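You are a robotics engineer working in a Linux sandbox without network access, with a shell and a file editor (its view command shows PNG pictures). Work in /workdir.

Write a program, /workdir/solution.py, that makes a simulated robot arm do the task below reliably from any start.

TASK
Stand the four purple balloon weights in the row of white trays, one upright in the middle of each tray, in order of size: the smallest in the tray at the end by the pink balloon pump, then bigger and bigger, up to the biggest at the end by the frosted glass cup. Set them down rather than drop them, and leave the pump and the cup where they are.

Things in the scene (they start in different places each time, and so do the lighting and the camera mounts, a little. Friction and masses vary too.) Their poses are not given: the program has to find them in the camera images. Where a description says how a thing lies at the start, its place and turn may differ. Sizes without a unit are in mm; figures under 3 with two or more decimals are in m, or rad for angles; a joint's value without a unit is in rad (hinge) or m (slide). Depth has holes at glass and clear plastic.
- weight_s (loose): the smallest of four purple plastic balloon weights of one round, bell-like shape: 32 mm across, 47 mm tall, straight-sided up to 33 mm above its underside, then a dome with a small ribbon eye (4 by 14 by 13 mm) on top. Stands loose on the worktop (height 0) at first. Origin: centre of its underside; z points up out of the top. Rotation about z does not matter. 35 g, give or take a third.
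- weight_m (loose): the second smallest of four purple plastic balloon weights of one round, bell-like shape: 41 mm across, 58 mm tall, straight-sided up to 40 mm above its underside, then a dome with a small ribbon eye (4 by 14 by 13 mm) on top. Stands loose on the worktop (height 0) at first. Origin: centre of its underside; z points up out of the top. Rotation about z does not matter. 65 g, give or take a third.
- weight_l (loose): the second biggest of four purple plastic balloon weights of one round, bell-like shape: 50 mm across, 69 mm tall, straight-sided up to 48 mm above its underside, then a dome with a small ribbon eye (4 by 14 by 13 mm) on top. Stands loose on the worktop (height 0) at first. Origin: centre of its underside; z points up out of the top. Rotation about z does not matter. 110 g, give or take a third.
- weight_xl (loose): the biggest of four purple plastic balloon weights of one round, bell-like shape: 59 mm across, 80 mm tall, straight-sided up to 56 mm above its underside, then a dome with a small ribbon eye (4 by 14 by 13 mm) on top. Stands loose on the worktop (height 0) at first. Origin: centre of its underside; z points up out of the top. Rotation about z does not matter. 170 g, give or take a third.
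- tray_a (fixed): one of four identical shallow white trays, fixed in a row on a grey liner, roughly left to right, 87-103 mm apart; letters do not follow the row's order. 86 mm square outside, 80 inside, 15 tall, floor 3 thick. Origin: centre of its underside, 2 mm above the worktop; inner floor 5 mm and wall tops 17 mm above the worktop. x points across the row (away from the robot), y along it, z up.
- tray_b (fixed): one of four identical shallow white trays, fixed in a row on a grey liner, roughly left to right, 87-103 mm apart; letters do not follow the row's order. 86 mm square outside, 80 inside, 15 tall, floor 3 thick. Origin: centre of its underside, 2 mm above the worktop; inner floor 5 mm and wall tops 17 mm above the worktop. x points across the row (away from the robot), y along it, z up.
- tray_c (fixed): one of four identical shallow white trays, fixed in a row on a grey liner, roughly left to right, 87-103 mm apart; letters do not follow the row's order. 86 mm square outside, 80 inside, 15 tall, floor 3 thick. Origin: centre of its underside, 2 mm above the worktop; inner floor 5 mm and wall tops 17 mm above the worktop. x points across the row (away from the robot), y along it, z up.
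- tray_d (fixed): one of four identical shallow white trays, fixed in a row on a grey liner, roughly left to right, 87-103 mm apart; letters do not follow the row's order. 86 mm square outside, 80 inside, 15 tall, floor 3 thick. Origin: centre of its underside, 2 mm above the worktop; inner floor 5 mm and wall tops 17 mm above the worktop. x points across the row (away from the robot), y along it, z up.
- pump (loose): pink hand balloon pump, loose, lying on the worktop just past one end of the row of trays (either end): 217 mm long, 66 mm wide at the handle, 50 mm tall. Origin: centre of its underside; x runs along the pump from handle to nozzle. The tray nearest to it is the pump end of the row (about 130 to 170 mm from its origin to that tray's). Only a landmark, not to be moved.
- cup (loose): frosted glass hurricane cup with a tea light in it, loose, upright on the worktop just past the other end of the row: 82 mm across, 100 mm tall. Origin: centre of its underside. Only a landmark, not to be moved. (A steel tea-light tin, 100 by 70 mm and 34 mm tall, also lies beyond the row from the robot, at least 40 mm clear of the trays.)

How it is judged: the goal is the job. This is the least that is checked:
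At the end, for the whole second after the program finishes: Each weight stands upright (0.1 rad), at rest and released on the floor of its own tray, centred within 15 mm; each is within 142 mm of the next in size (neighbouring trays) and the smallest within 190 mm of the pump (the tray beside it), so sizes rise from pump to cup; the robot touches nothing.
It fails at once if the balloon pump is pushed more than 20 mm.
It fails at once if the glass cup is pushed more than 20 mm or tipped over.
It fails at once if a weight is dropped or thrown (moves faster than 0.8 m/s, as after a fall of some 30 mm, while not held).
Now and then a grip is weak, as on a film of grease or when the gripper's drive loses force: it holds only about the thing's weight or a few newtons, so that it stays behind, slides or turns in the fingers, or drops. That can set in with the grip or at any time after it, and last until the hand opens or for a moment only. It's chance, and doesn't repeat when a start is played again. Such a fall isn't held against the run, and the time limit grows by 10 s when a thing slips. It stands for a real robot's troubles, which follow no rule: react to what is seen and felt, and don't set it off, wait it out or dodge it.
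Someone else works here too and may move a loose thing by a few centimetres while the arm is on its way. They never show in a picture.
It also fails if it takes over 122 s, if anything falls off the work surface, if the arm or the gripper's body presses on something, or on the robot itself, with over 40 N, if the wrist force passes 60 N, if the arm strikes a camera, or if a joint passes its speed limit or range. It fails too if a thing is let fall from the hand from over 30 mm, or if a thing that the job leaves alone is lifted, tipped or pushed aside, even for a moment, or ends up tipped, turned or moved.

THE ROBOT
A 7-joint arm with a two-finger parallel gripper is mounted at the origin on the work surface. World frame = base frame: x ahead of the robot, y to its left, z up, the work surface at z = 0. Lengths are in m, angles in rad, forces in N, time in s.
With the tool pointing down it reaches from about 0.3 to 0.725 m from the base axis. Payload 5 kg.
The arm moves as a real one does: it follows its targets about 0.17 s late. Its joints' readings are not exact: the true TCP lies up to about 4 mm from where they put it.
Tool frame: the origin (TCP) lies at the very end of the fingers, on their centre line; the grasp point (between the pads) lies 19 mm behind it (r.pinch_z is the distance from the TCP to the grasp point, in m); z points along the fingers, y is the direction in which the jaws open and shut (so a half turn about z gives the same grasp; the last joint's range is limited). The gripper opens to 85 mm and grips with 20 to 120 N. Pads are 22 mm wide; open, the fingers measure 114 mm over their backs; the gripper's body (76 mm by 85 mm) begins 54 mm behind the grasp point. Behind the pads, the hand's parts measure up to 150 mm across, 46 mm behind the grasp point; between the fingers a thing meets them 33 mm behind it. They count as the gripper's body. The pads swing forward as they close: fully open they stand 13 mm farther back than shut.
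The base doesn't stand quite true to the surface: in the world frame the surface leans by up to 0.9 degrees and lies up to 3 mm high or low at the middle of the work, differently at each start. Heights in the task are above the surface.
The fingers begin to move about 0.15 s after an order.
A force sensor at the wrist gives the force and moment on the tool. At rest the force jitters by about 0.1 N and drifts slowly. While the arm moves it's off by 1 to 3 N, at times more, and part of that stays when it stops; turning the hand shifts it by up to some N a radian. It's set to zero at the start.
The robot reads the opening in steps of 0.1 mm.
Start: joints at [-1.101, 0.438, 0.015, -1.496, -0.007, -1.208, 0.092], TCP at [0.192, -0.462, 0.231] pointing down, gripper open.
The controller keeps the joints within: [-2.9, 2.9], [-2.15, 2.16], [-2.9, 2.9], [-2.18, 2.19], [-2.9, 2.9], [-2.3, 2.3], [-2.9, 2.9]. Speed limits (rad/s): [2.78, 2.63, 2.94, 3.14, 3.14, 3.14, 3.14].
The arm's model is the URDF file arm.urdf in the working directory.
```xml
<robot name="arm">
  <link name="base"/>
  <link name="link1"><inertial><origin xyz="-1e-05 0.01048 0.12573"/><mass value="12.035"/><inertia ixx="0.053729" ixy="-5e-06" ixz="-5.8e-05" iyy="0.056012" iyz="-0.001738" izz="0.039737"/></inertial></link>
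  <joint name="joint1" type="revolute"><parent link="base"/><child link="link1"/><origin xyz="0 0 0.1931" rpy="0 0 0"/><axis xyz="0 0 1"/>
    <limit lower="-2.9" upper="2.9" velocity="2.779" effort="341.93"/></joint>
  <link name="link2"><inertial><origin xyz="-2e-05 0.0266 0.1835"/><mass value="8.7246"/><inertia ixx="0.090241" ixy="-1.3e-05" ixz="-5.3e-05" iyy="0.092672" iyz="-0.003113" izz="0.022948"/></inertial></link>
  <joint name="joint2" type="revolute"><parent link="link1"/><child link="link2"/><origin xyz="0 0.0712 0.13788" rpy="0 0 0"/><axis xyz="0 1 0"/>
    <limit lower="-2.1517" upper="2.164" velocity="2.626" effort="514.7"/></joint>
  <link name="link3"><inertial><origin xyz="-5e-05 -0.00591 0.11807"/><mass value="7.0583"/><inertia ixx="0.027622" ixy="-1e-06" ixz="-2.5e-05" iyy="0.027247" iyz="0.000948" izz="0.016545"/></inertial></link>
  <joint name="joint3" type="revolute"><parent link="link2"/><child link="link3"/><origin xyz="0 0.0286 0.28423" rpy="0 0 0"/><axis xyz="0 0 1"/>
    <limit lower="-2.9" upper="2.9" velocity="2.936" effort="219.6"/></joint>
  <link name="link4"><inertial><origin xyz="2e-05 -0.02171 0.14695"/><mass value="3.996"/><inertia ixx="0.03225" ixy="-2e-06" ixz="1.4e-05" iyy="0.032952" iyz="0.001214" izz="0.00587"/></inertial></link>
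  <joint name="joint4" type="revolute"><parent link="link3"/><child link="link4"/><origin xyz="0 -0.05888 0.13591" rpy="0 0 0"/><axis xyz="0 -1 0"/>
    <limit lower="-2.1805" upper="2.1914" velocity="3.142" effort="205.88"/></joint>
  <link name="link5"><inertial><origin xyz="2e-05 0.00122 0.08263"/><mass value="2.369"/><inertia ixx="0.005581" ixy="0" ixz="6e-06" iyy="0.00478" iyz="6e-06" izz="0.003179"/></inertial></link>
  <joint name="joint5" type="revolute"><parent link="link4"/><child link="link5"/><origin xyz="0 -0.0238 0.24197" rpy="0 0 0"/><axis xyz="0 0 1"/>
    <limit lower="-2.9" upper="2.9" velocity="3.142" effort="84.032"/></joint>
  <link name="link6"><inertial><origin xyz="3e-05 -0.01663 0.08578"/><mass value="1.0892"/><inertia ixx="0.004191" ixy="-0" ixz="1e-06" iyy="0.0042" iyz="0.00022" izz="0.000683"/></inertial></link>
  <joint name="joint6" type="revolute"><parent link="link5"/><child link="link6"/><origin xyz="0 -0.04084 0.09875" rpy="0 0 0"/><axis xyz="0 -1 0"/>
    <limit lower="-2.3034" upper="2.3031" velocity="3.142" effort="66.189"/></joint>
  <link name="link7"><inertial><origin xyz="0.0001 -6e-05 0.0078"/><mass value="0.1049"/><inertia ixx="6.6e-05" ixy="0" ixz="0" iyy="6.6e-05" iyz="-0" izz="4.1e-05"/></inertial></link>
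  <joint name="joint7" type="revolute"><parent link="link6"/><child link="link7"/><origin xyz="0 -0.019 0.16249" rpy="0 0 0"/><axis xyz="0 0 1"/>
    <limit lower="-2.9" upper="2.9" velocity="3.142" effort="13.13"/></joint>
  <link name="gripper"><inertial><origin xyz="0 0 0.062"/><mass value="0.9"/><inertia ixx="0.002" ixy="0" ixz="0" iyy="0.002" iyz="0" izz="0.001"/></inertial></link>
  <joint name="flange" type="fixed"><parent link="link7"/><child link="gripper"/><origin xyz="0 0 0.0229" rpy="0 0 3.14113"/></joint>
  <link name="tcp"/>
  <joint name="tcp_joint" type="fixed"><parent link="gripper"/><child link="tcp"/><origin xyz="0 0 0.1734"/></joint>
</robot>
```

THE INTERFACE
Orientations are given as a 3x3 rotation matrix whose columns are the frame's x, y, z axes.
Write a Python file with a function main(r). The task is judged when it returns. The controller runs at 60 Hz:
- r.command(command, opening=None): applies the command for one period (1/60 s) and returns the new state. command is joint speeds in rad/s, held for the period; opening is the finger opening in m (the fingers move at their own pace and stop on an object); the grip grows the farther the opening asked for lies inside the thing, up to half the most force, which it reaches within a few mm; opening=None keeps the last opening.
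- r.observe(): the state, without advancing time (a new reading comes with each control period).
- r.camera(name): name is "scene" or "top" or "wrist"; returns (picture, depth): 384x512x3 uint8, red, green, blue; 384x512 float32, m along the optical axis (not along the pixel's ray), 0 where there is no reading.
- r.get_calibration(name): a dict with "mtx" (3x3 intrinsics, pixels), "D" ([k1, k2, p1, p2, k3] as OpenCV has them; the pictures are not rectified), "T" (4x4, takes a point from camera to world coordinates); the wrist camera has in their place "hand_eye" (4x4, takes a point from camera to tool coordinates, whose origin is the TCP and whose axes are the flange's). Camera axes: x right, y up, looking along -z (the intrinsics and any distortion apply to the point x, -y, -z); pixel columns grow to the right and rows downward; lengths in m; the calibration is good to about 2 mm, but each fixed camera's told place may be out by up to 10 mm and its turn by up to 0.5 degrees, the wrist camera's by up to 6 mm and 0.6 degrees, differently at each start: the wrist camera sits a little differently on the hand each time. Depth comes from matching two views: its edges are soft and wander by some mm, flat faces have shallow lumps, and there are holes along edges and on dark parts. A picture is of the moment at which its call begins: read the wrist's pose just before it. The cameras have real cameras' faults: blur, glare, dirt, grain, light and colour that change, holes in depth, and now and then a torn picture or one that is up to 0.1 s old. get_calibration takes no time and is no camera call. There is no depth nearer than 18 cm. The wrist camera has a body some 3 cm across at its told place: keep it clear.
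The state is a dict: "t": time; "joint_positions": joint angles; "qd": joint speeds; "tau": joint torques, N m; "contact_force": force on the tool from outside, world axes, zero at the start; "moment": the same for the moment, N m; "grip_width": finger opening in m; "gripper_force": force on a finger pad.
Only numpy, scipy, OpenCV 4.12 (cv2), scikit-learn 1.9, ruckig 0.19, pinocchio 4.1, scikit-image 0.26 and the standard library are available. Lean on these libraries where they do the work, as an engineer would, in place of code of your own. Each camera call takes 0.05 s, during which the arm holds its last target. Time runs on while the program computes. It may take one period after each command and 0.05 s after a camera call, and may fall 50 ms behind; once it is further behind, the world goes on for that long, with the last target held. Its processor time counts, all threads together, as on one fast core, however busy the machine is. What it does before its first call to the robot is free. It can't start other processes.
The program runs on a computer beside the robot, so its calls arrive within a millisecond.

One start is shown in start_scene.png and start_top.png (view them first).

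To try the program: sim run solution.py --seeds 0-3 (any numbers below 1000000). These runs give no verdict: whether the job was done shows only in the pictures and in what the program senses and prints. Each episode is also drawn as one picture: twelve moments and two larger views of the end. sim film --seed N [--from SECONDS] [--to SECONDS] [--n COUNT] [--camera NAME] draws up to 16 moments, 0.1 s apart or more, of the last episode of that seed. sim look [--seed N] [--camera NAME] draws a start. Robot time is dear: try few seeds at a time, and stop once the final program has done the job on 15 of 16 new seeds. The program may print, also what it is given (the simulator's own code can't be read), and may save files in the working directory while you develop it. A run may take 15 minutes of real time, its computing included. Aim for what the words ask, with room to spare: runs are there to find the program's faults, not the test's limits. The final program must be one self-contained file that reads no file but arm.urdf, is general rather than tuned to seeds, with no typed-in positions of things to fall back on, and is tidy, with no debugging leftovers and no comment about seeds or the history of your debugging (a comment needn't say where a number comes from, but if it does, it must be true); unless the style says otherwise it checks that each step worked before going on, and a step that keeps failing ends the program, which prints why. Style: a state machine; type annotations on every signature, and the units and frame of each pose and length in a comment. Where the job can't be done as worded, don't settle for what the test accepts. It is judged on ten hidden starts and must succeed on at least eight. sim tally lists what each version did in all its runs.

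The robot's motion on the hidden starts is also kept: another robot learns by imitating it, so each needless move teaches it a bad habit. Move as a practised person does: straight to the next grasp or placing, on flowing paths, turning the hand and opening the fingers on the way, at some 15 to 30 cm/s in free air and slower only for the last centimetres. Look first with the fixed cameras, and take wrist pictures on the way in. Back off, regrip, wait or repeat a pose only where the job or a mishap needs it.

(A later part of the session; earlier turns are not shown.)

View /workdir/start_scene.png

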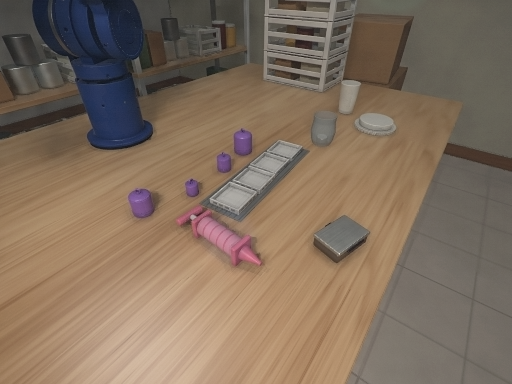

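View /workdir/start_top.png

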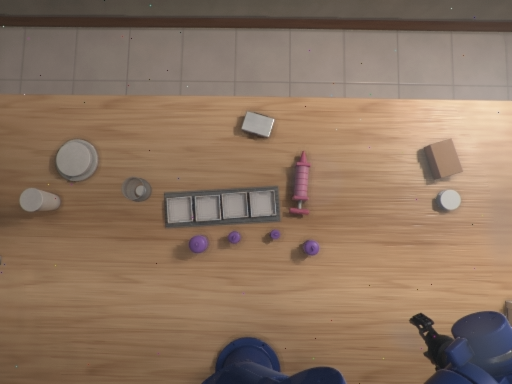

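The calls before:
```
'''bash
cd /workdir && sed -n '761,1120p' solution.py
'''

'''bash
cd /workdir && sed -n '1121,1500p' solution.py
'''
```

```text

    def yield_to_contact(self) -> None:
        """Give up the path and pull the target back to where the hand was stopped."""
        self.origin, self.strokes = self.pose(), []
        self.add(np.r_[self.tool()[:3, 3] - self.origin[:3], 0, 0], 0.4, briskness=8.0)


def pad_setback(opening: float) -> float:
    """How far (m) the pads end behind the TCP at an opening (m)."""
    return PAD_SWING * (opening / FULL_OPENING) ** 2.7


def hand_outline(opening: float) -> Array:
    """Corners (tool frame, m) of the fingers, body, wrist and camera at an opening (m)."""
    jaw, tip = opening / 2, pad_setback(opening)
    rectangles = [      # centre's x, half length, half width, distance behind the TCP
        (0, PAD_HALF_WIDTH, jaw, tip), (0, PAD_HALF_WIDTH, jaw + 0.0145, tip),
        (0, 0.014, jaw + 0.022, tip + 0.035), (0, 0.019, 0.01, PALM),
        (0, 0.019, 0.063 + 0.28 * jaw, 0.065), (0, 0.038, 0.043, 0.073), (0, 0.038, 0.012, 0.073),
        (0, 0.042, 0.02, 0.12), (0, 0.05, 0.03, 0.18), (0.08, 0.02, 0.018, 0.124),
        (0.08, 0.02, 0.018, 0.16)]
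    return np.array([[x + i * length, j * width, -behind] for x, length, width, behind in rectangles
                     for i in (-1, 1) for j in (-1, 1)])


def gaps(pose: Array, outline: Array, discs: Array) -> tuple[Array, Array]:
    """Sideways and vertical gaps (m) of each outline point (tool frame) to each near obstacle.

    discs are rows of world x, y, radius and world z of the top, in m.
    """
    points = outline @ rotation(pose).T + pose[:3]
    reach = np.linalg.norm(points[:, :2] - pose[:2], axis=1).max() + 0.03
    near = discs[np.linalg.norm(discs[:, :2] - pose[:2], axis=1) - discs[:, 2] < reach]
    side = np.hypot(points[:, :1] - near[:, 0], points[:, 1:2] - near[:, 1]) - near[:, 2]
    return side, points[:, 2:] - near[:, 3]


def room(pose: Array, outline: Array, discs: Array) -> float:
    """Clearance (m, at most 0.015) of the hand at a pose; heights are surer, so they count more."""
    side, above = gaps(pose, outline, discs)
    return float(np.maximum(side, 2.5 * above).min(initial=0.015))


def plan_hop(arm: Arm, goal: Array, outline: Array, discs: Array, worktop: float, speed: float,
             cruise: float, leave: float) -> float:
    """Order a move up, across and down to a hand pose, overlapping as far as obstacles allow.

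    worktop, cruise (the least level of the crossing) and leave (the least level 1 cm into it)
    are world z in m; speed is in m/s. Returns the end of the crossing, s on the arm's clock.
    """
    start = arm.pose()
    across = Stroke((goal - start) * [1, 1, 0, 1, 1], speed)
    edge = min(0.001, across.length / 2)
    covered = np.linspace(edge, across.length - edge, int(across.length / 0.008) + 2)
    needed = np.empty(len(covered))     # least world z of the TCP on the way, m
    for i, distance in enumerate(covered):
        pose = start + across.change * distance / across.length
        from_end = min(distance, across.length - distance)
        side, above = gaps(pose, outline, discs)
        lowest = (outline @ rotation(pose)[2]).min() + pose[2] - worktop
        clear = above[side < min(SIDE_MARGIN, 0.004 + from_end)].min(initial=lowest)
        needed[i] = pose[2] - clear + min(TOP_MARGIN, 0.003 + from_end)
        # Near the base the elbow folds fully unless the hand stays high.
        needed[i] = max(needed[i], np.sqrt(max(0.37 ** 2 - pose[:2] @ pose[:2], 0)) - 0.03)
    cruise = max(cruise, goal[2], needed.max())
    passing = across.time_to(covered)

    rise = Stroke(vertical(cruise - start[2]), RISE_SPEED, arm.clock)
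    across.start = arm.clock
    if cruise > start[2]:
        across.start += max(0.0, (rise.time_to(needed - start[2]) - passing).max(),
                            rise.time_to(leave - start[2]) - across.time_to(0.01))
    else:
        rise.times = rise.times * max(1.0, across.times[-1] / max(rise.times[-1], PERIOD))
    fall = Stroke(vertical(goal[2] - cruise), FALL_SPEED)
    earliest = (passing - fall.time_to(cruise - needed))[needed > goal[2]].max(initial=0.0)
    fall.start = max(across.start + earliest, across.end - OVERLAP,
                     rise.end - (0.1 if cruise > start[2] else OVERLAP), arm.clock)
    arm.strokes += [rise, across, fall]
    return across.end


# ------------------------------------------------------------------------------- the job

class State(Enum):
    """The steps of the job; each is the method of Job with the same name."""
    SURVEY = auto()
    CHOOSE = auto()
    APPROACH = auto()
    GRIP = auto()
    CARRY = auto()
    RELEASE = auto()
    INSPECT = auto()
    REACH = auto()
    MAKE_ROOM = auto()
    SEARCH = auto()
    WITHDRAW = auto()
    DONE = auto()


@dataclass
class Transfer:
    """One pick and place."""
    pick: Array         # hand pose
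    place: Array        # hand pose
    opening: float      # m, on the way down around the weight
    weight: Weight      # as it is before
    result: Weight      # as it will be after


def open_for(size: Size) -> float:
    """The opening (m) with which the fingers pass down around a weight."""
    return min(2 * size.radius + 0.026, FULL_OPENING)


def grasp_height(size: Size) -> float:
    """TCP above a weight's underside (m): palm clear of its eye, pads clear of a tray's rim."""
    return max(size.height - PALM + PALM_GAP, RIM_HEIGHT - FLOOR_HEIGHT + 0.006)


def distance_to_segment(point: Array, start: Array, end: Array) -> float:
    """All in world x, y, m."""
    run = end - start
    share = np.clip((point - start) @ run / (run @ run + 1e-12), 0, 1)
    return float(np.linalg.norm(start + share * run - point))


class Job:
    """The state machine. Each state's method does its step, checks it and names the next state."""

    def __init__(self, robot: Any) -> None:
        self.robot, self.arm = robot, Arm(robot)
        self.home = self.arm.pose()     # hand pose out of the fixed cameras' way
        self.top, self.scene = Camera(robot, "top", 1, 0.006), Camera(robot, "scene", 1, 0.004)
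        self.wrist = Camera(robot, "wrist", 2, 0.002)
        self.row: Row
        self.bystanders = np.empty((0, 4))              # as returned by bystanders()
        self.worktop: Worktop
        self.weights: dict[Size, Weight] = {}
        self.size = SIZES[0]                            # the weight being worked on
        self.transfer: Transfer
        self.unchecked: Size | None = None              # set down, but not yet looked at
        self.doubtful: set[Size] = set()                # not seen since a weight fell
        self.parking: Array | None = None               # see make_room()
        self.tries: Counter[State | tuple[State, Size]] = Counter()

    def run(self) -> None:
        steps: dict[State, Callable[[], State]] = {
            State.SURVEY: self.survey, State.CHOOSE: self.choose, State.APPROACH: self.approach,
            State.GRIP: self.grip, State.CARRY: self.carry, State.RELEASE: self.release,
            State.INSPECT: self.inspect, State.REACH: self.reach, State.MAKE_ROOM: self.make_room,
            State.SEARCH: self.search, State.WITHDRAW: self.withdraw}
        state = State.SURVEY
        while state is not State.DONE:
            state = steps[state]()

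    def report(self, message: str) -> None:
        print(f"{self.arm.state['t']:5.1f} s  {message}")

    def count_try(self, what: State | tuple[State, Size], failure: str,
                  limit: int = MAX_TRIES) -> None:
        self.tries[what] += 1
        if self.tries[what] > limit:
            raise Failure(failure)

    # What is known of the scene.

    def in_world(self, point: Array) -> Array:
        """World x, y and height (m) to world x, y, z (m)."""
        return point + UP * self.worktop.z(point[:2])

    def tray(self, size: Size) -> Array:
        """Centre of a weight's tray: world x, y, m."""
        return self.row.centres[SIZES.index(size)]

    def is_placed(self, size: Size) -> bool:
        weight = self.weights[size]
        return weight.tilt < 0.05 and np.linalg.norm(weight.base[:2] - self.tray(size)) < CENTRED

    def obstacles(self, without: Size | None = None) -> Array:
        """All that stands on the worktop: rows of world x, y, radius and world z of the top, m."""
        rims = self.row.rims() @ self.row.axes
        discs = np.vstack([self.bystanders + np.r_[self.row.shift, 0, 0],
                           np.c_[rims, np.tile([0.004, RIM_HEIGHT], (len(rims), 1))],
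                           *(w.discs() for w in self.weights.values() if w.size != without)])
        here = self.arm.pose()[:2]
        discs[:, 3] += self.worktop.z(here) + (discs[:, :2] - here) @ self.worktop.lean
        return discs

    def wrist_view(self) -> View | None:
        """Take a wrist picture, and learn the worktop's level from it.

        The picture may be up to 0.1 s old. While the hand rises or falls, the level at which the
        worktop appears tells which of its recent poses the picture belongs to.
        """
        tools = self.arm.recent_tools()
        picture, here = self.robot.camera("wrist"), tools[0, :2, 3]
        view = self.wrist.view(*picture, tools[0], self.row)
        if view is None:
            return None
        climbs = tools[:, 2, 3] - tools[0, 2, 3]
        misfit = np.abs(view.plane @ np.r_[here, 1] + climbs - self.worktop.z(here))
        if misfit.min() < misfit[0] - 0.003:
            view = self.wrist.view(*picture, tools[misfit.argmin()], self.row) or view
        self.worktop.add(here, view.plane, 0.0007 + 0.2 * np.ptp(climbs))
        return view

    def read_view(self, view: View | None, wanted: Size | None) -> bool:
        """Update trays and standing weights from a new wrist view; True if it shows the wanted."""
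        if view is None:
            return False
        speed = self.arm.side_speed()
        offset = self.row.measure(view, speed)
        seen = standing_weights(view, self.row)
        if wanted is not None and wanted not in seen:
            seen = standing_weights(view, self.row, by_colour=False) | seen
        # Only the wanted weight can have strayed far.
        seen = {size: weight for size, weight in seen.items()
                if size == wanted or np.linalg.norm(weight.base - self.weights[size].base) < 0.1}
        for weight in seen.values():
            if weight.base[2] > 0 or speed > 0.06:      # then the trays are the better reference
                weight.base[:2] -= offset
        self.weights.update(seen)
        self.doubtful -= seen.keys()
        return wanted in seen

    def sees(self, size: Size) -> bool:
        """Whether a new wrist picture shows this weight standing."""
        return self.read_view(self.wrist_view(), size)

    def stray_heap(self, view: View, margin: float) -> Array | None:
        """The fullest heap of purple points over margin (m) from all the other weights."""
        points = masked_points(view, view.purple)
        for weight in self.weights.values():
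            if weight.size != self.size:
                points = points[weight.distance(points) > margin]
        return next(iter(clusters(points)), None)

    def fixed_views(self) -> Iterator[View]:
        """New views from the fixed cameras, lined up with the trays as the wrist measured them."""
        shift = np.eye(4)
        shift[:2, 3] = self.row.shift
        for camera in (self.scene, self.top):
            view = camera.view(*self.robot.camera(camera.name), shift, self.row)
            if view is not None:
                yield view

    # Planning.

    def best_order(self, todo: list[Size]) -> tuple[Size, ...]:
        """The order with the least empty travel and the fewest lifts over other weights."""
        trays = {size: self.tray(size) for size in SIZES}

        def effort(order: tuple[Size, ...]) -> float:
            """In m of travel."""
            places = {size: weight.middle[:2] for size, weight in self.weights.items()}
            hand, total = self.arm.pose()[:2], 0.0
            for size in order:
                start, end = places.pop(size), trays[size]
                total += np.linalg.norm(start - hand)
                for other, place in places.items():
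                    reach = size.radius + other.radius + 0.02
                    total += 3 * other.height * (distance_to_segment(place, start, end) < reach)
                    total += 10.0 * (np.linalg.norm(place - end) < reach - 0.01)
                hand = places[size] = end
            return total

        return min(itertools.permutations(todo), key=effort)

    def roomy_pose(self, tcp: Array, yaw: float, discs: Array) -> Array:
        """The upright hand pose at tcp (world, m) that clears the discs, turned least from yaw."""
        outline, bearing = hand_outline(open_for(self.size)), np.arctan2(tcp[1], tcp[0])
        best, least = np.r_[tcp, yaw, 0], np.inf
        for turn in sorted(np.radians(np.arange(-120, 121, 10)), key=abs):
            pose = np.r_[tcp, yaw + turn, 0]
            if abs(turn) < least and abs(pose[3] - bearing) < 2.7:
                cost = abs(turn) + 250 * (0.015 - room(pose, outline, discs))
                best, least = (pose, cost) if cost < least else (best, least)
        return best

    def upright_transfer(self, yaw: float) -> Transfer:
        """Take the standing weight to its tray or parking place, gripping it near yaw (rad)."""
        weight, discs = self.weights[self.size], self.obstacles(without=self.size)
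        base = np.r_[self.tray(self.size), FLOOR_HEIGHT] if self.parking is None else self.parking
        result = Weight(self.size, base, UP)
        hold = UP * grasp_height(self.size)
        pick = self.roomy_pose(self.in_world(weight.base) + hold, yaw, discs)
        place = self.roomy_pose(self.in_world(result.base) + hold, pick[3], discs)
        return Transfer(pick, place, open_for(self.size), weight, result)

    def side_picks(self, weight: Weight, lean: float, discs: Array,
                   least_room: float) -> Iterator[tuple[Array, float]]:
        """Hand poses and openings (m) that grip a fallen weight at lean (rad) to its axis.

        Each is within reach and at least least_room (m) from the discs; the surest come first.
        """
        size, bearing = weight.size, np.arctan2(weight.base[1], weight.base[0])
        if not -0.3 < weight.tilt - lean < MAX_LEAN + 0.1:
            return
        poses = []
        for sign in (1, -1):
            yaw = np.arctan2(-sign * weight.axis[1], -sign * weight.axis[0])
            yaw = bearing + (yaw - bearing + np.pi) % (2 * np.pi) - np.pi
            poses.append(np.r_[self.in_world(weight.base), yaw, sign * (weight.tilt - lean)])
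        poses.sort(key=lambda pose: abs(pose[3] - self.arm.pose()[3]))
        # How far the pads reach past the axis (m), and where along the straight part they grip.
        depths, shares = ((0.005,), (0.65,)) if lean <= MAX_LEAN else ((0.010, 0.005, 0.002),
                                                                       (0.6, 0.35, 0.8, 0.15))
        for depth, share, opening, pose in itertools.product(
                depths, shares, (open_for(size), 2 * size.radius + 0.010), poses):
            aim, forward = weight.axis * share * size.straight, rotation(pose)[:, 2]
            behind = ((weight.base + aim - weight.outline()) @ forward).max()
            past = min(pad_setback(2 * size.radius) + depth, PALM - PALM_GAP - behind)
            pick = pose + np.r_[aim + forward * past, 0, 0]
            sweep = np.vstack([hand_outline(w) for w in np.linspace(2 * size.radius, opening, 3)])
            if room(pick, sweep, discs) > least_room and self.arm.can_follow([pick]):
                yield pick, opening

    def free_spots(self, discs: Array, size: Size) -> list[Array]:
        """Places with room for a weight of a size (world x, y, height 0; m), the nearest first."""
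        spots = np.mgrid[0.34:0.66:0.04, -0.36:0.37:0.04].reshape(2, -1).T
        gap = (np.linalg.norm(spots[:, None] - discs[:, :2], axis=2) - discs[:, 2]).min(1)
        reach = np.linalg.norm(spots, axis=1)
        spots = spots[(gap > size.radius + 0.045) & (reach > 0.42) & (reach < 0.66)]
        nearness = np.linalg.norm(spots - self.weights[self.size].middle[:2], axis=1)
        return [np.r_[spot, 0] for spot in spots[np.argsort(nearness)]]

    def fallen_transfer(self) -> Transfer | None:
        """A way to stand the leaning or lying weight up, or else to lay it where it can be.

        The hand cannot lie flat on the worktop, so it grips a lying weight at 45 degrees and
        swings through the vertical to 45 degrees on the other side.
        """
        weight, discs = self.weights[self.size], self.obstacles(without=self.size)
        outline, spots = hand_outline(open_for(self.size)), self.free_spots(discs, self.size)[:40]
        turns = sorted(np.radians(np.arange(-180, 180, 30)), key=abs)

        def results(pick: Array, lean: float) -> Iterator[tuple[Weight, float, float]]:
            """Ways to put it down: the weight as it would be, the hand's yaw and pitch (rad)."""
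            sign = -np.sign(weight.axis[:2] @ [np.cos(pick[3]), np.sin(pick[3])])
            if lean <= MAX_LEAN:
                for base in [np.r_[self.tray(self.size), FLOOR_HEIGHT], *spots]:
                    for turn in turns:
                        yield Weight(self.size, base, UP), pick[3] + turn, -sign * lean
                return
            for spot, turn in itertools.product(spots, turns):
                yaw = pick[3] + turn
                axis = -sign * np.array([np.cos(yaw), np.sin(yaw), 0])
                laid = Weight(self.size, spot + UP * self.size.radius
                              - axis * self.size.straight / 2, axis)
                if abs(axis @ spot) < 0.3 * np.linalg.norm(spot) and any(
                        self.side_picks(laid, MAX_LEAN, discs, 0.014)):
                    yield laid, yaw, sign * (np.pi / 2 - lean)

        for lean in sorted({0.0, min(weight.tilt / 2, MAX_LEAN), MAX_LEAN, weight.tilt}):
            for pick, opening in itertools.islice(self.side_picks(weight, lean, discs, 0.004), 2):
                held_base = (self.in_world(weight.base) - pick[:3]) @ rotation(pick)
                for result, yaw, pitch in results(pick, lean):
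                    place = np.r_[self.in_world(result.base), yaw, pitch]
                    place[:3] -= rotation(place) @ held_base
```

```text
                    if (room(place, outline, discs) > 0.010
                            and self.arm.can_follow([pick, pick + vertical(0.08), place])):
                        return Transfer(pick, place, opening, weight, result)
        return None

    def top_of(self, size: Size) -> float:
        """World z (m) of a weight's highest point."""
        weight = self.weights[size]
        return self.worktop.z(weight.base[:2]) + float(weight.discs()[:, 3].max())

    # Parts of steps.

    def hop(self, goal: Array, opening: float, cruise: float, leave: float) -> float:
        """plan_hop for the empty hand at an opening (m); cruise and leave are world z, m."""
        return plan_hop(self.arm, goal, hand_outline(opening), self.obstacles(),
                        self.worktop.z(goal[:2]), FREE_SPEED, cruise, leave)

    def let_go(self) -> None:
        """Open the fingers, and wait until they are off the weight."""
        arm = self.arm
        width, give_up = arm.state["grip_width"], arm.clock + 1.5
        arm.opening = min(max(self.transfer.opening - 0.006, width + 0.008), FULL_OPENING)
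        while arm.state["grip_width"] < min(width + 0.002, arm.opening - 0.001):
            if arm.clock > give_up:
                raise Failure("the fingers do not open")
            arm.tick()
        arm.forces.clear()      # the grip's own push on the tool has ended

    def back_off(self) -> None:
        """Rise straight up from an unexpected contact."""
        self.report("unexpected contact: backing off")
        self.arm.yield_to_contact()
        self.arm.add(vertical(0.025), RISE_SPEED, briskness=2.0)
        self.arm.finish(settle=LAG)

    def escape_slip(self) -> None:
        """Open and rise at once, so that the fingers do not drive the fallen weight along."""
        arm, size, here = self.arm, self.size, self.arm.tool()[:2, 3]
        self.report(f"the {size.name} weight slipped out of the fingers")
        self.weights[size] = Weight(size, np.r_[here, 0], UP)
        self.doubtful |= {other for other, weight in self.weights.items()
                          if np.linalg.norm(weight.base[:2] - here) < 0.15}
        arm.opening = 2 * size.radius + 0.016
        arm.brake(climb=max(self.worktop.z(here) + INSPECT_HEIGHT - arm.pose()[2], 0))

    def check_last_placing(self) -> State | None:
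        """Once above the weight just set down, look at it; a state if it needs more work."""
        size = self.unchecked
        if size is None or self.arm.tool()[2, 3] < self.top_of(size) + LAST_LOOK_ABOVE:
            return None
        self.unchecked = None
        if not self.sees(size) and not self.sees(size):     # a picture may be torn
            self.report(f"the {size.name} weight is not seen standing in its tray")
            self.size = size
            return State.INSPECT
        error = np.linalg.norm(self.weights[size].base[:2] - self.tray(size))
        self.report(f"the {size.name} weight stands {error * 1000:.1f} mm from its tray's centre")
        return None if self.is_placed(size) else State.CHOOSE

    # States.

    def survey(self) -> State:
        """Find the trays, the pump's end and the weights with the fixed cameras."""
        self.count_try(State.SURVEY, "the fixed cameras do not show the trays, pump and weights")
        views = {camera: camera.view(*camera.steady_picture(), np.eye(4), None)
                 for camera in (self.top, self.scene)}
        if None in views.values():
            return State.SURVEY
        rows = {camera: find_trays(view) for camera, view in views.items()}
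        # The clearer view gives the trays' spacing; both cameras then meet halfway.
        centres = max(rows.values(), key=lambda found: found[0])[1]
        errors = {camera: np.median(found - centres, axis=0) for camera, (_, found) in rows.items()}
        if np.abs(list(errors.values())).max() < 0.04:
            halfway = np.mean(list(errors.values()), axis=0)
            centres = centres + halfway
            for camera, error in errors.items():
                camera.mount[:2, 3] += halfway - error
                views[camera].points[..., :2] += halfway - error

        pink = np.vstack([view.points[view.pink][:, :2] for view in views.values()])
        votes = [np.sum(np.linalg.norm(pink - (end + 1.5 * (end - inner)), axis=1) < 0.13)
                 for end, inner in (centres[[0, 1]], centres[[3, 2]])]
        if max(votes) < 100 + 3 * min(votes):
            return State.SURVEY
        self.row = Row(centres if votes[0] > votes[1] else centres[::-1])

        self.weights = find_weights(list(views.values()), self.row)
        if not self.weights:
            return State.SURVEY
        self.bystanders = np.vstack([bystanders(views[self.top], list(self.weights.values())),
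                                     find_cup(views, self.row)])

        colour, depth = self.wrist.steady_picture()
        if not self.wrist.align_to_fingers(depth, self.arm.state["grip_width"]):
            self.report("the fingers' outline is unclear: using the wrist camera's told place")
        close_up = self.wrist.view(colour, depth, self.arm.tool(), None)
        if close_up is None:
            return State.SURVEY
        self.worktop = Worktop(np.mean([v.plane[:2] for v in (*views.values(), close_up)], axis=0))
        self.worktop.add(self.home[:2], close_up.plane, 0.001)
        return State.CHOOSE

    def choose(self) -> State:
        """Pick the next weight; one that has fallen over comes first."""
        self.parking = None
        todo = [size for size in SIZES if not self.is_placed(size)]
        if not todo:
            return State.WITHDRAW
        fallen = [size for size in todo if self.weights[size].tilt > 0]
        self.size = (fallen or self.best_order(todo))[0]
        return State.INSPECT if fallen else State.APPROACH

    def approach(self) -> State:
        """Bring the open fingers around the weight, steering by wrist pictures on the way."""
        arm, size = self.arm, self.size
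        self.count_try((State.APPROACH, size), f"the {size.name} weight cannot be set in its tray")
        if not REACH[0] < np.linalg.norm(self.weights[size].base[:2]) < REACH[1]:
            raise Failure(f"the {size.name} weight is out of reach")
        self.transfer = self.upright_transfer(arm.pose()[3])
        last_look = self.top_of(size) + LAST_LOOK_ABOVE     # world z, m
        leave = self.top_of(self.unchecked) + LAST_LOOK_ABOVE if self.unchecked else -np.inf
        far = np.linalg.norm(self.transfer.pick[:2] - arm.pose()[:2]) > 0.06
        cruise = self.top_of(size) + LOOK_ABOVE if far else last_look + 0.012
        arrival = self.hop(self.transfer.pick, open_for(size), max(cruise, leave + 0.012), leave)
        early_looks = [arrival - 0.08, arrival] if far else []      # s on the arm's clock
        confirmed, risen = False, False
        for _ in arm.moving():
            if np.linalg.norm(arm.jolt()) > BUMP_FORCE:
                self.back_off()
                return State.INSPECT
            if (state := self.check_last_placing()) is not None:
                arm.brake()
                return state
            if self.unchecked is None:
                arm.opening = open_for(size)
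            low = arm.tool()[2, 3] < last_look + 0.003
            risen |= not low
            last = risen and low and not confirmed and arm.clock > arrival - 0.2
            if not last and not (early_looks and arm.clock >= early_looks[0]):
                continue
            early_looks = early_looks[1:]
            if not self.sees(size) and not (last and self.sees(size)):
                if last:
                    arm.brake()
                    return State.INSPECT
                continue
            early_looks, confirmed = [], last
            if self.is_placed(size) and self.parking is None:
                arm.brake()
                return State.CHOOSE
            aim, self.transfer = self.transfer.pick, self.upright_transfer(self.transfer.pick[3])
            change = self.transfer.pick - aim
            if extent(change) > (0.022 if last else 0.08):
                self.report(f"the {size.name} weight is not where it was: aiming anew")
                arm.brake()
                return State.APPROACH
            # A large correction must be done before the fingers come down beside the weight.
            delay = np.clip(20 * (extent(change) - (0.005 if last else 0.012)), 0, 0.35)    # s
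            for stroke in arm.strokes:
                if stroke.change[2] < -0.01:
                    stroke.dawdle(arm.clock, delay)
            arm.add(change, FREE_SPEED, briskness=1.5)
        return State.GRIP if confirmed else State.INSPECT

    def grip(self) -> State:
        """Close lightly on the weight, and check by the opening and the force that it is held."""
        arm, size = self.arm, self.size
        self.count_try((State.GRIP, size), f"the {size.name} weight cannot be gripped")
        self.transfer.pick = arm.pose()
        arm.opening = 0.985 * 2 * size.radius - 0.0003
        widths: deque[float] = deque(maxlen=3)
        due, give_up = arm.clock + 0.25, arm.clock + 2.0    # s on the arm's clock
        fits, squeezes = False, 0
        while arm.clock < give_up and np.linalg.norm(arm.jolt()) < 4 * BUMP_FORCE:
            arm.tick()
            widths.append(width := arm.state["grip_width"])
            fits = abs(width - 2 * size.radius) < 0.003
            if fits and arm.state["gripper_force"] > FIRM_GRIP and np.ptp(widths) < 0.0005:
                self.wrist_view()       # with the hand at rest, for the worktop's level
                return State.CARRY
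            if arm.clock > due and np.ptp(widths) < 0.0002:
                if not fits or squeezes == 4:
                    break
                arm.opening, due, squeezes = width - SQUEEZE, arm.clock + 0.2, squeezes + 1
        self.report(f"no firm grip on the {size.name} weight")
        self.let_go()
        return State.GRIP if fits and squeezes == 4 else State.INSPECT

    def carry(self) -> State:
        """Carry the weight low over the worktop and lower it until it is felt to touch."""
        arm, size, transfer = self.arm, self.size, self.transfer
        self.count_try((State.CARRY, size), f"the {size.name} weight cannot be carried to its tray")
        weight, pick = transfer.weight, transfer.pick
        # The weight's underside and outline in the tool frame, m.
        held_base = (self.in_world(weight.base) - pick[:3]) @ rotation(pick)
        held = held_base + (weight.outline() - weight.base) @ rotation(pick)

        def above_touchdown() -> Array:
            """The hand pose at which the slow descent begins."""
            tcp = self.in_world(transfer.result.base) - rotation(transfer.place) @ held_base
            return np.r_[tcp + UP * TOUCH_ZONE, transfer.place[3:]]

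        goal = above_touchdown()
        worktop = self.worktop.z(goal[:2])
        # The wrist camera has depth on a tray only from higher up.
        must_look = not self.row.measured(SIZES.index(size))
        arrival = plan_hop(arm, goal, np.vstack([hand_outline(2 * size.radius), held]),
                           self.obstacles(without=size), worktop, CARRY_SPEED,
                           cruise=max(arm.pose()[2] + 0.015, worktop + 0.11 * must_look),
                           leave=-np.inf)
        creep = Stroke(vertical(-2 * TOUCH_ZONE), TOUCH_SPEED,
                       max(stroke.end for stroke in arm.strokes) - 0.1)
        arm.strokes.append(creep)
        arm.strokes.append(Stroke(np.zeros(5), TOUCH_SPEED, creep.end + LAG))   # feel to the end
        easings = [creep.start - 0.35, creep.start - 0.08]      # of the grip; s on the arm's clock
        lifted, empty_for = False, 0
        for _ in arm.moving():
            shut = arm.state["grip_width"] - arm.opening < 0.0002 and arm.state["gripper_force"] < 1
            empty_for = empty_for + 1 if shut else 0
            tcp = arm.tool()[:3, 3]
            if empty_for >= 2:
                self.escape_slip()
                return State.INSPECT
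            if not lifted:      # the grip's push on the worktop ends at lift-off
                lifted = tcp[2] > pick[2] + 0.003
                arm.forces.clear()
            if easings and arm.clock > easings[0]:
                easings.pop(0)
                arm.opening += max(arm.state["gripper_force"] - LIGHT_GRIP, 0) / GRIP_RATE
            if must_look and arm.clock > arrival + 0.05:
                must_look, before = False, self.tray(size)
                self.read_view(self.wrist_view(), None)
                transfer.result.base[:2] += self.tray(size) - before
                aim, goal = goal, above_touchdown()
                arm.add(goal - aim, FREE_SPEED, briskness=1.5)
            push = TOUCH_FORCE if arm.clock > creep.start + LAG else BUMP_FORCE
            if arm.jolt()[2] > push and np.linalg.norm(tcp[:2] - goal[:2]) < 0.008:
                arm.yield_to_contact()
                break
            if np.linalg.norm(arm.jolt()) > 1.5 * BUMP_FORCE:
                self.back_off()
                return State.CARRY
        else:
            self.report(f"no touchdown felt with the {size.name} weight")
        return State.RELEASE

    def release(self) -> State:
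        """Let go; the weight is looked at as the hand leaves it."""
        self.let_go()
        self.arm.finish()
        self.weights[self.size] = self.transfer.result
        if self.transfer.place[4] != 0 or not self.is_placed(self.size):
            return State.INSPECT
        self.unchecked = self.size
        return State.CHOOSE

    def inspect(self) -> State:
        """After a mishap: look down at where the weight should be, and see how it stands."""
        arm, size = self.arm, self.size
        self.count_try((State.INSPECT, size), f"the {size.name} weight is not made out", MAX_LOOKS)
        self.unchecked, here, spot = None, arm.pose(), self.weights[size].middle[:2]
        level = self.worktop.z(spot) + INSPECT_HEIGHT     # world z, m
        near_enough = np.linalg.norm(here[:2] - spot) < 0.03
        goal = np.r_[here[:2] if near_enough else spot, level, here[3], 0]
        bearing, reach = np.arctan2(goal[1], goal[0]), np.linalg.norm(goal[:2])
        goal[:2] *= np.clip(reach, REACH[0] + 0.02, REACH[1] - 0.025) / reach
        goal[3] = np.clip(goal[3], bearing - 2.6, bearing + 2.6)
        self.hop(goal, FULL_OPENING, level, level - 0.03)
        for _ in arm.moving():
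            if arm.tool()[2, 3] > level - 0.05:
                arm.opening = FULL_OPENING
        arm.finish(settle=LAG)

        view = self.wrist_view()
        if view is None:
            return State.SEARCH
        if self.read_view(view, size):
            return State.CHOOSE
        heap = self.stray_heap(view, 0.005)
        if heap is None:
            return State.SEARCH
        before, fallen = self.weights[size], fit_fallen(heap, size, view.tolerance)
        self.weights[size] = fallen or Weight(size, np.r_[heap[:, :2].mean(0), 0], UP)
        if fallen is None:
            elsewhere = np.linalg.norm(heap[:, :2].mean(0) - spot) > 0.02
            return State.INSPECT if elsewhere else State.SEARCH
        # It may still be rolling: two looks must agree.
        at_rest = np.linalg.norm(fallen.base - before.base) < 0.003 and before.tilt > 0
        return State.REACH if at_rest else State.INSPECT

    def reach(self) -> State:
        """Bring the open fingers around a weight that leans or lies."""
        arm, size = self.arm, self.size
        self.report(f"the {size.name} weight is {np.degrees(self.weights[size].tilt):.0f} degrees "
                    "from upright")
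        transfer = self.fallen_transfer()
        if transfer is None:
            return State.MAKE_ROOM
        self.transfer, arm.opening = transfer, transfer.opening
        self.hop(transfer.pick, arm.opening, self.top_of(size) + LAST_LOOK_ABOVE, -np.inf)
        for _ in arm.moving():
            if np.linalg.norm(arm.jolt()) > BUMP_FORCE:
                self.back_off()
                return State.INSPECT
        return State.GRIP

    def make_room(self) -> State:
        """Set the weight nearest to the fallen one aside, on a free place on the worktop."""
        here = self.weights[self.size].middle[:2]
        near = {size: distance for size, weight in self.weights.items() if weight.tilt == 0
                and (distance := np.linalg.norm(weight.base[:2] - here)) < 0.14}
        spots = [spot for spot in self.free_spots(self.obstacles(), SIZES[-1])
                 if np.linalg.norm(spot[:2] - here) > 0.2]
        if not near or not spots:
            raise Failure(f"the {self.size.name} weight has fallen where the hand cannot grip it")
        self.size, self.parking = min(near, key=near.get), spots[0]
        self.report(f"setting the {self.size.name} weight aside to make room")
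        return State.APPROACH

    def search(self) -> State:
        """Find a lost weight with the fixed cameras, moving out of their way if need be."""
        size = self.size
        self.count_try((State.SEARCH, size), f"the {size.name} weight cannot be found")
        for view in self.fixed_views():
            heap = self.stray_heap(view, 0.015)
            if heap is not None:
                self.weights[size] = Weight(size, np.r_[heap[:, :2].mean(0), 0], UP)
                return State.INSPECT
        self.hop(self.home, FULL_OPENING, self.home[2], -np.inf)
        self.arm.finish(settle=LAG)
        return State.SEARCH

    def withdraw(self) -> State:
        """Rise clear of the last weight, and check with the fixed cameras that none has moved."""
        arm = self.arm
        clear = self.top_of(self.size) + LAST_LOOK_ABOVE + 0.025    # world z, m
        arm.add(vertical(max(clear - arm.pose()[2], 0)), RISE_SPEED)
        arm.finish(settle=LAG)
        if (state := self.check_last_placing()) is not None:
            return state
        for view in self.fixed_views():
            for size, weight in standing_weights(view, self.row).items():
                if np.linalg.norm(weight.base[:2] - self.tray(size)) > 0.015:
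                    self.report(f"the {size.name} weight seems to have been moved")
                    self.weights[size] = weight
                    return State.CHOOSE
                self.doubtful.discard(size)
        if self.doubtful:
            self.size = self.doubtful.pop()
            return State.INSPECT
        self.report("all four weights stand in their trays")
        return State.DONE


def main(r: Any) -> None:
    try:
        Job(r).run()
    except Failure as failure:
        print(f"Stopped: {failure}.")
```

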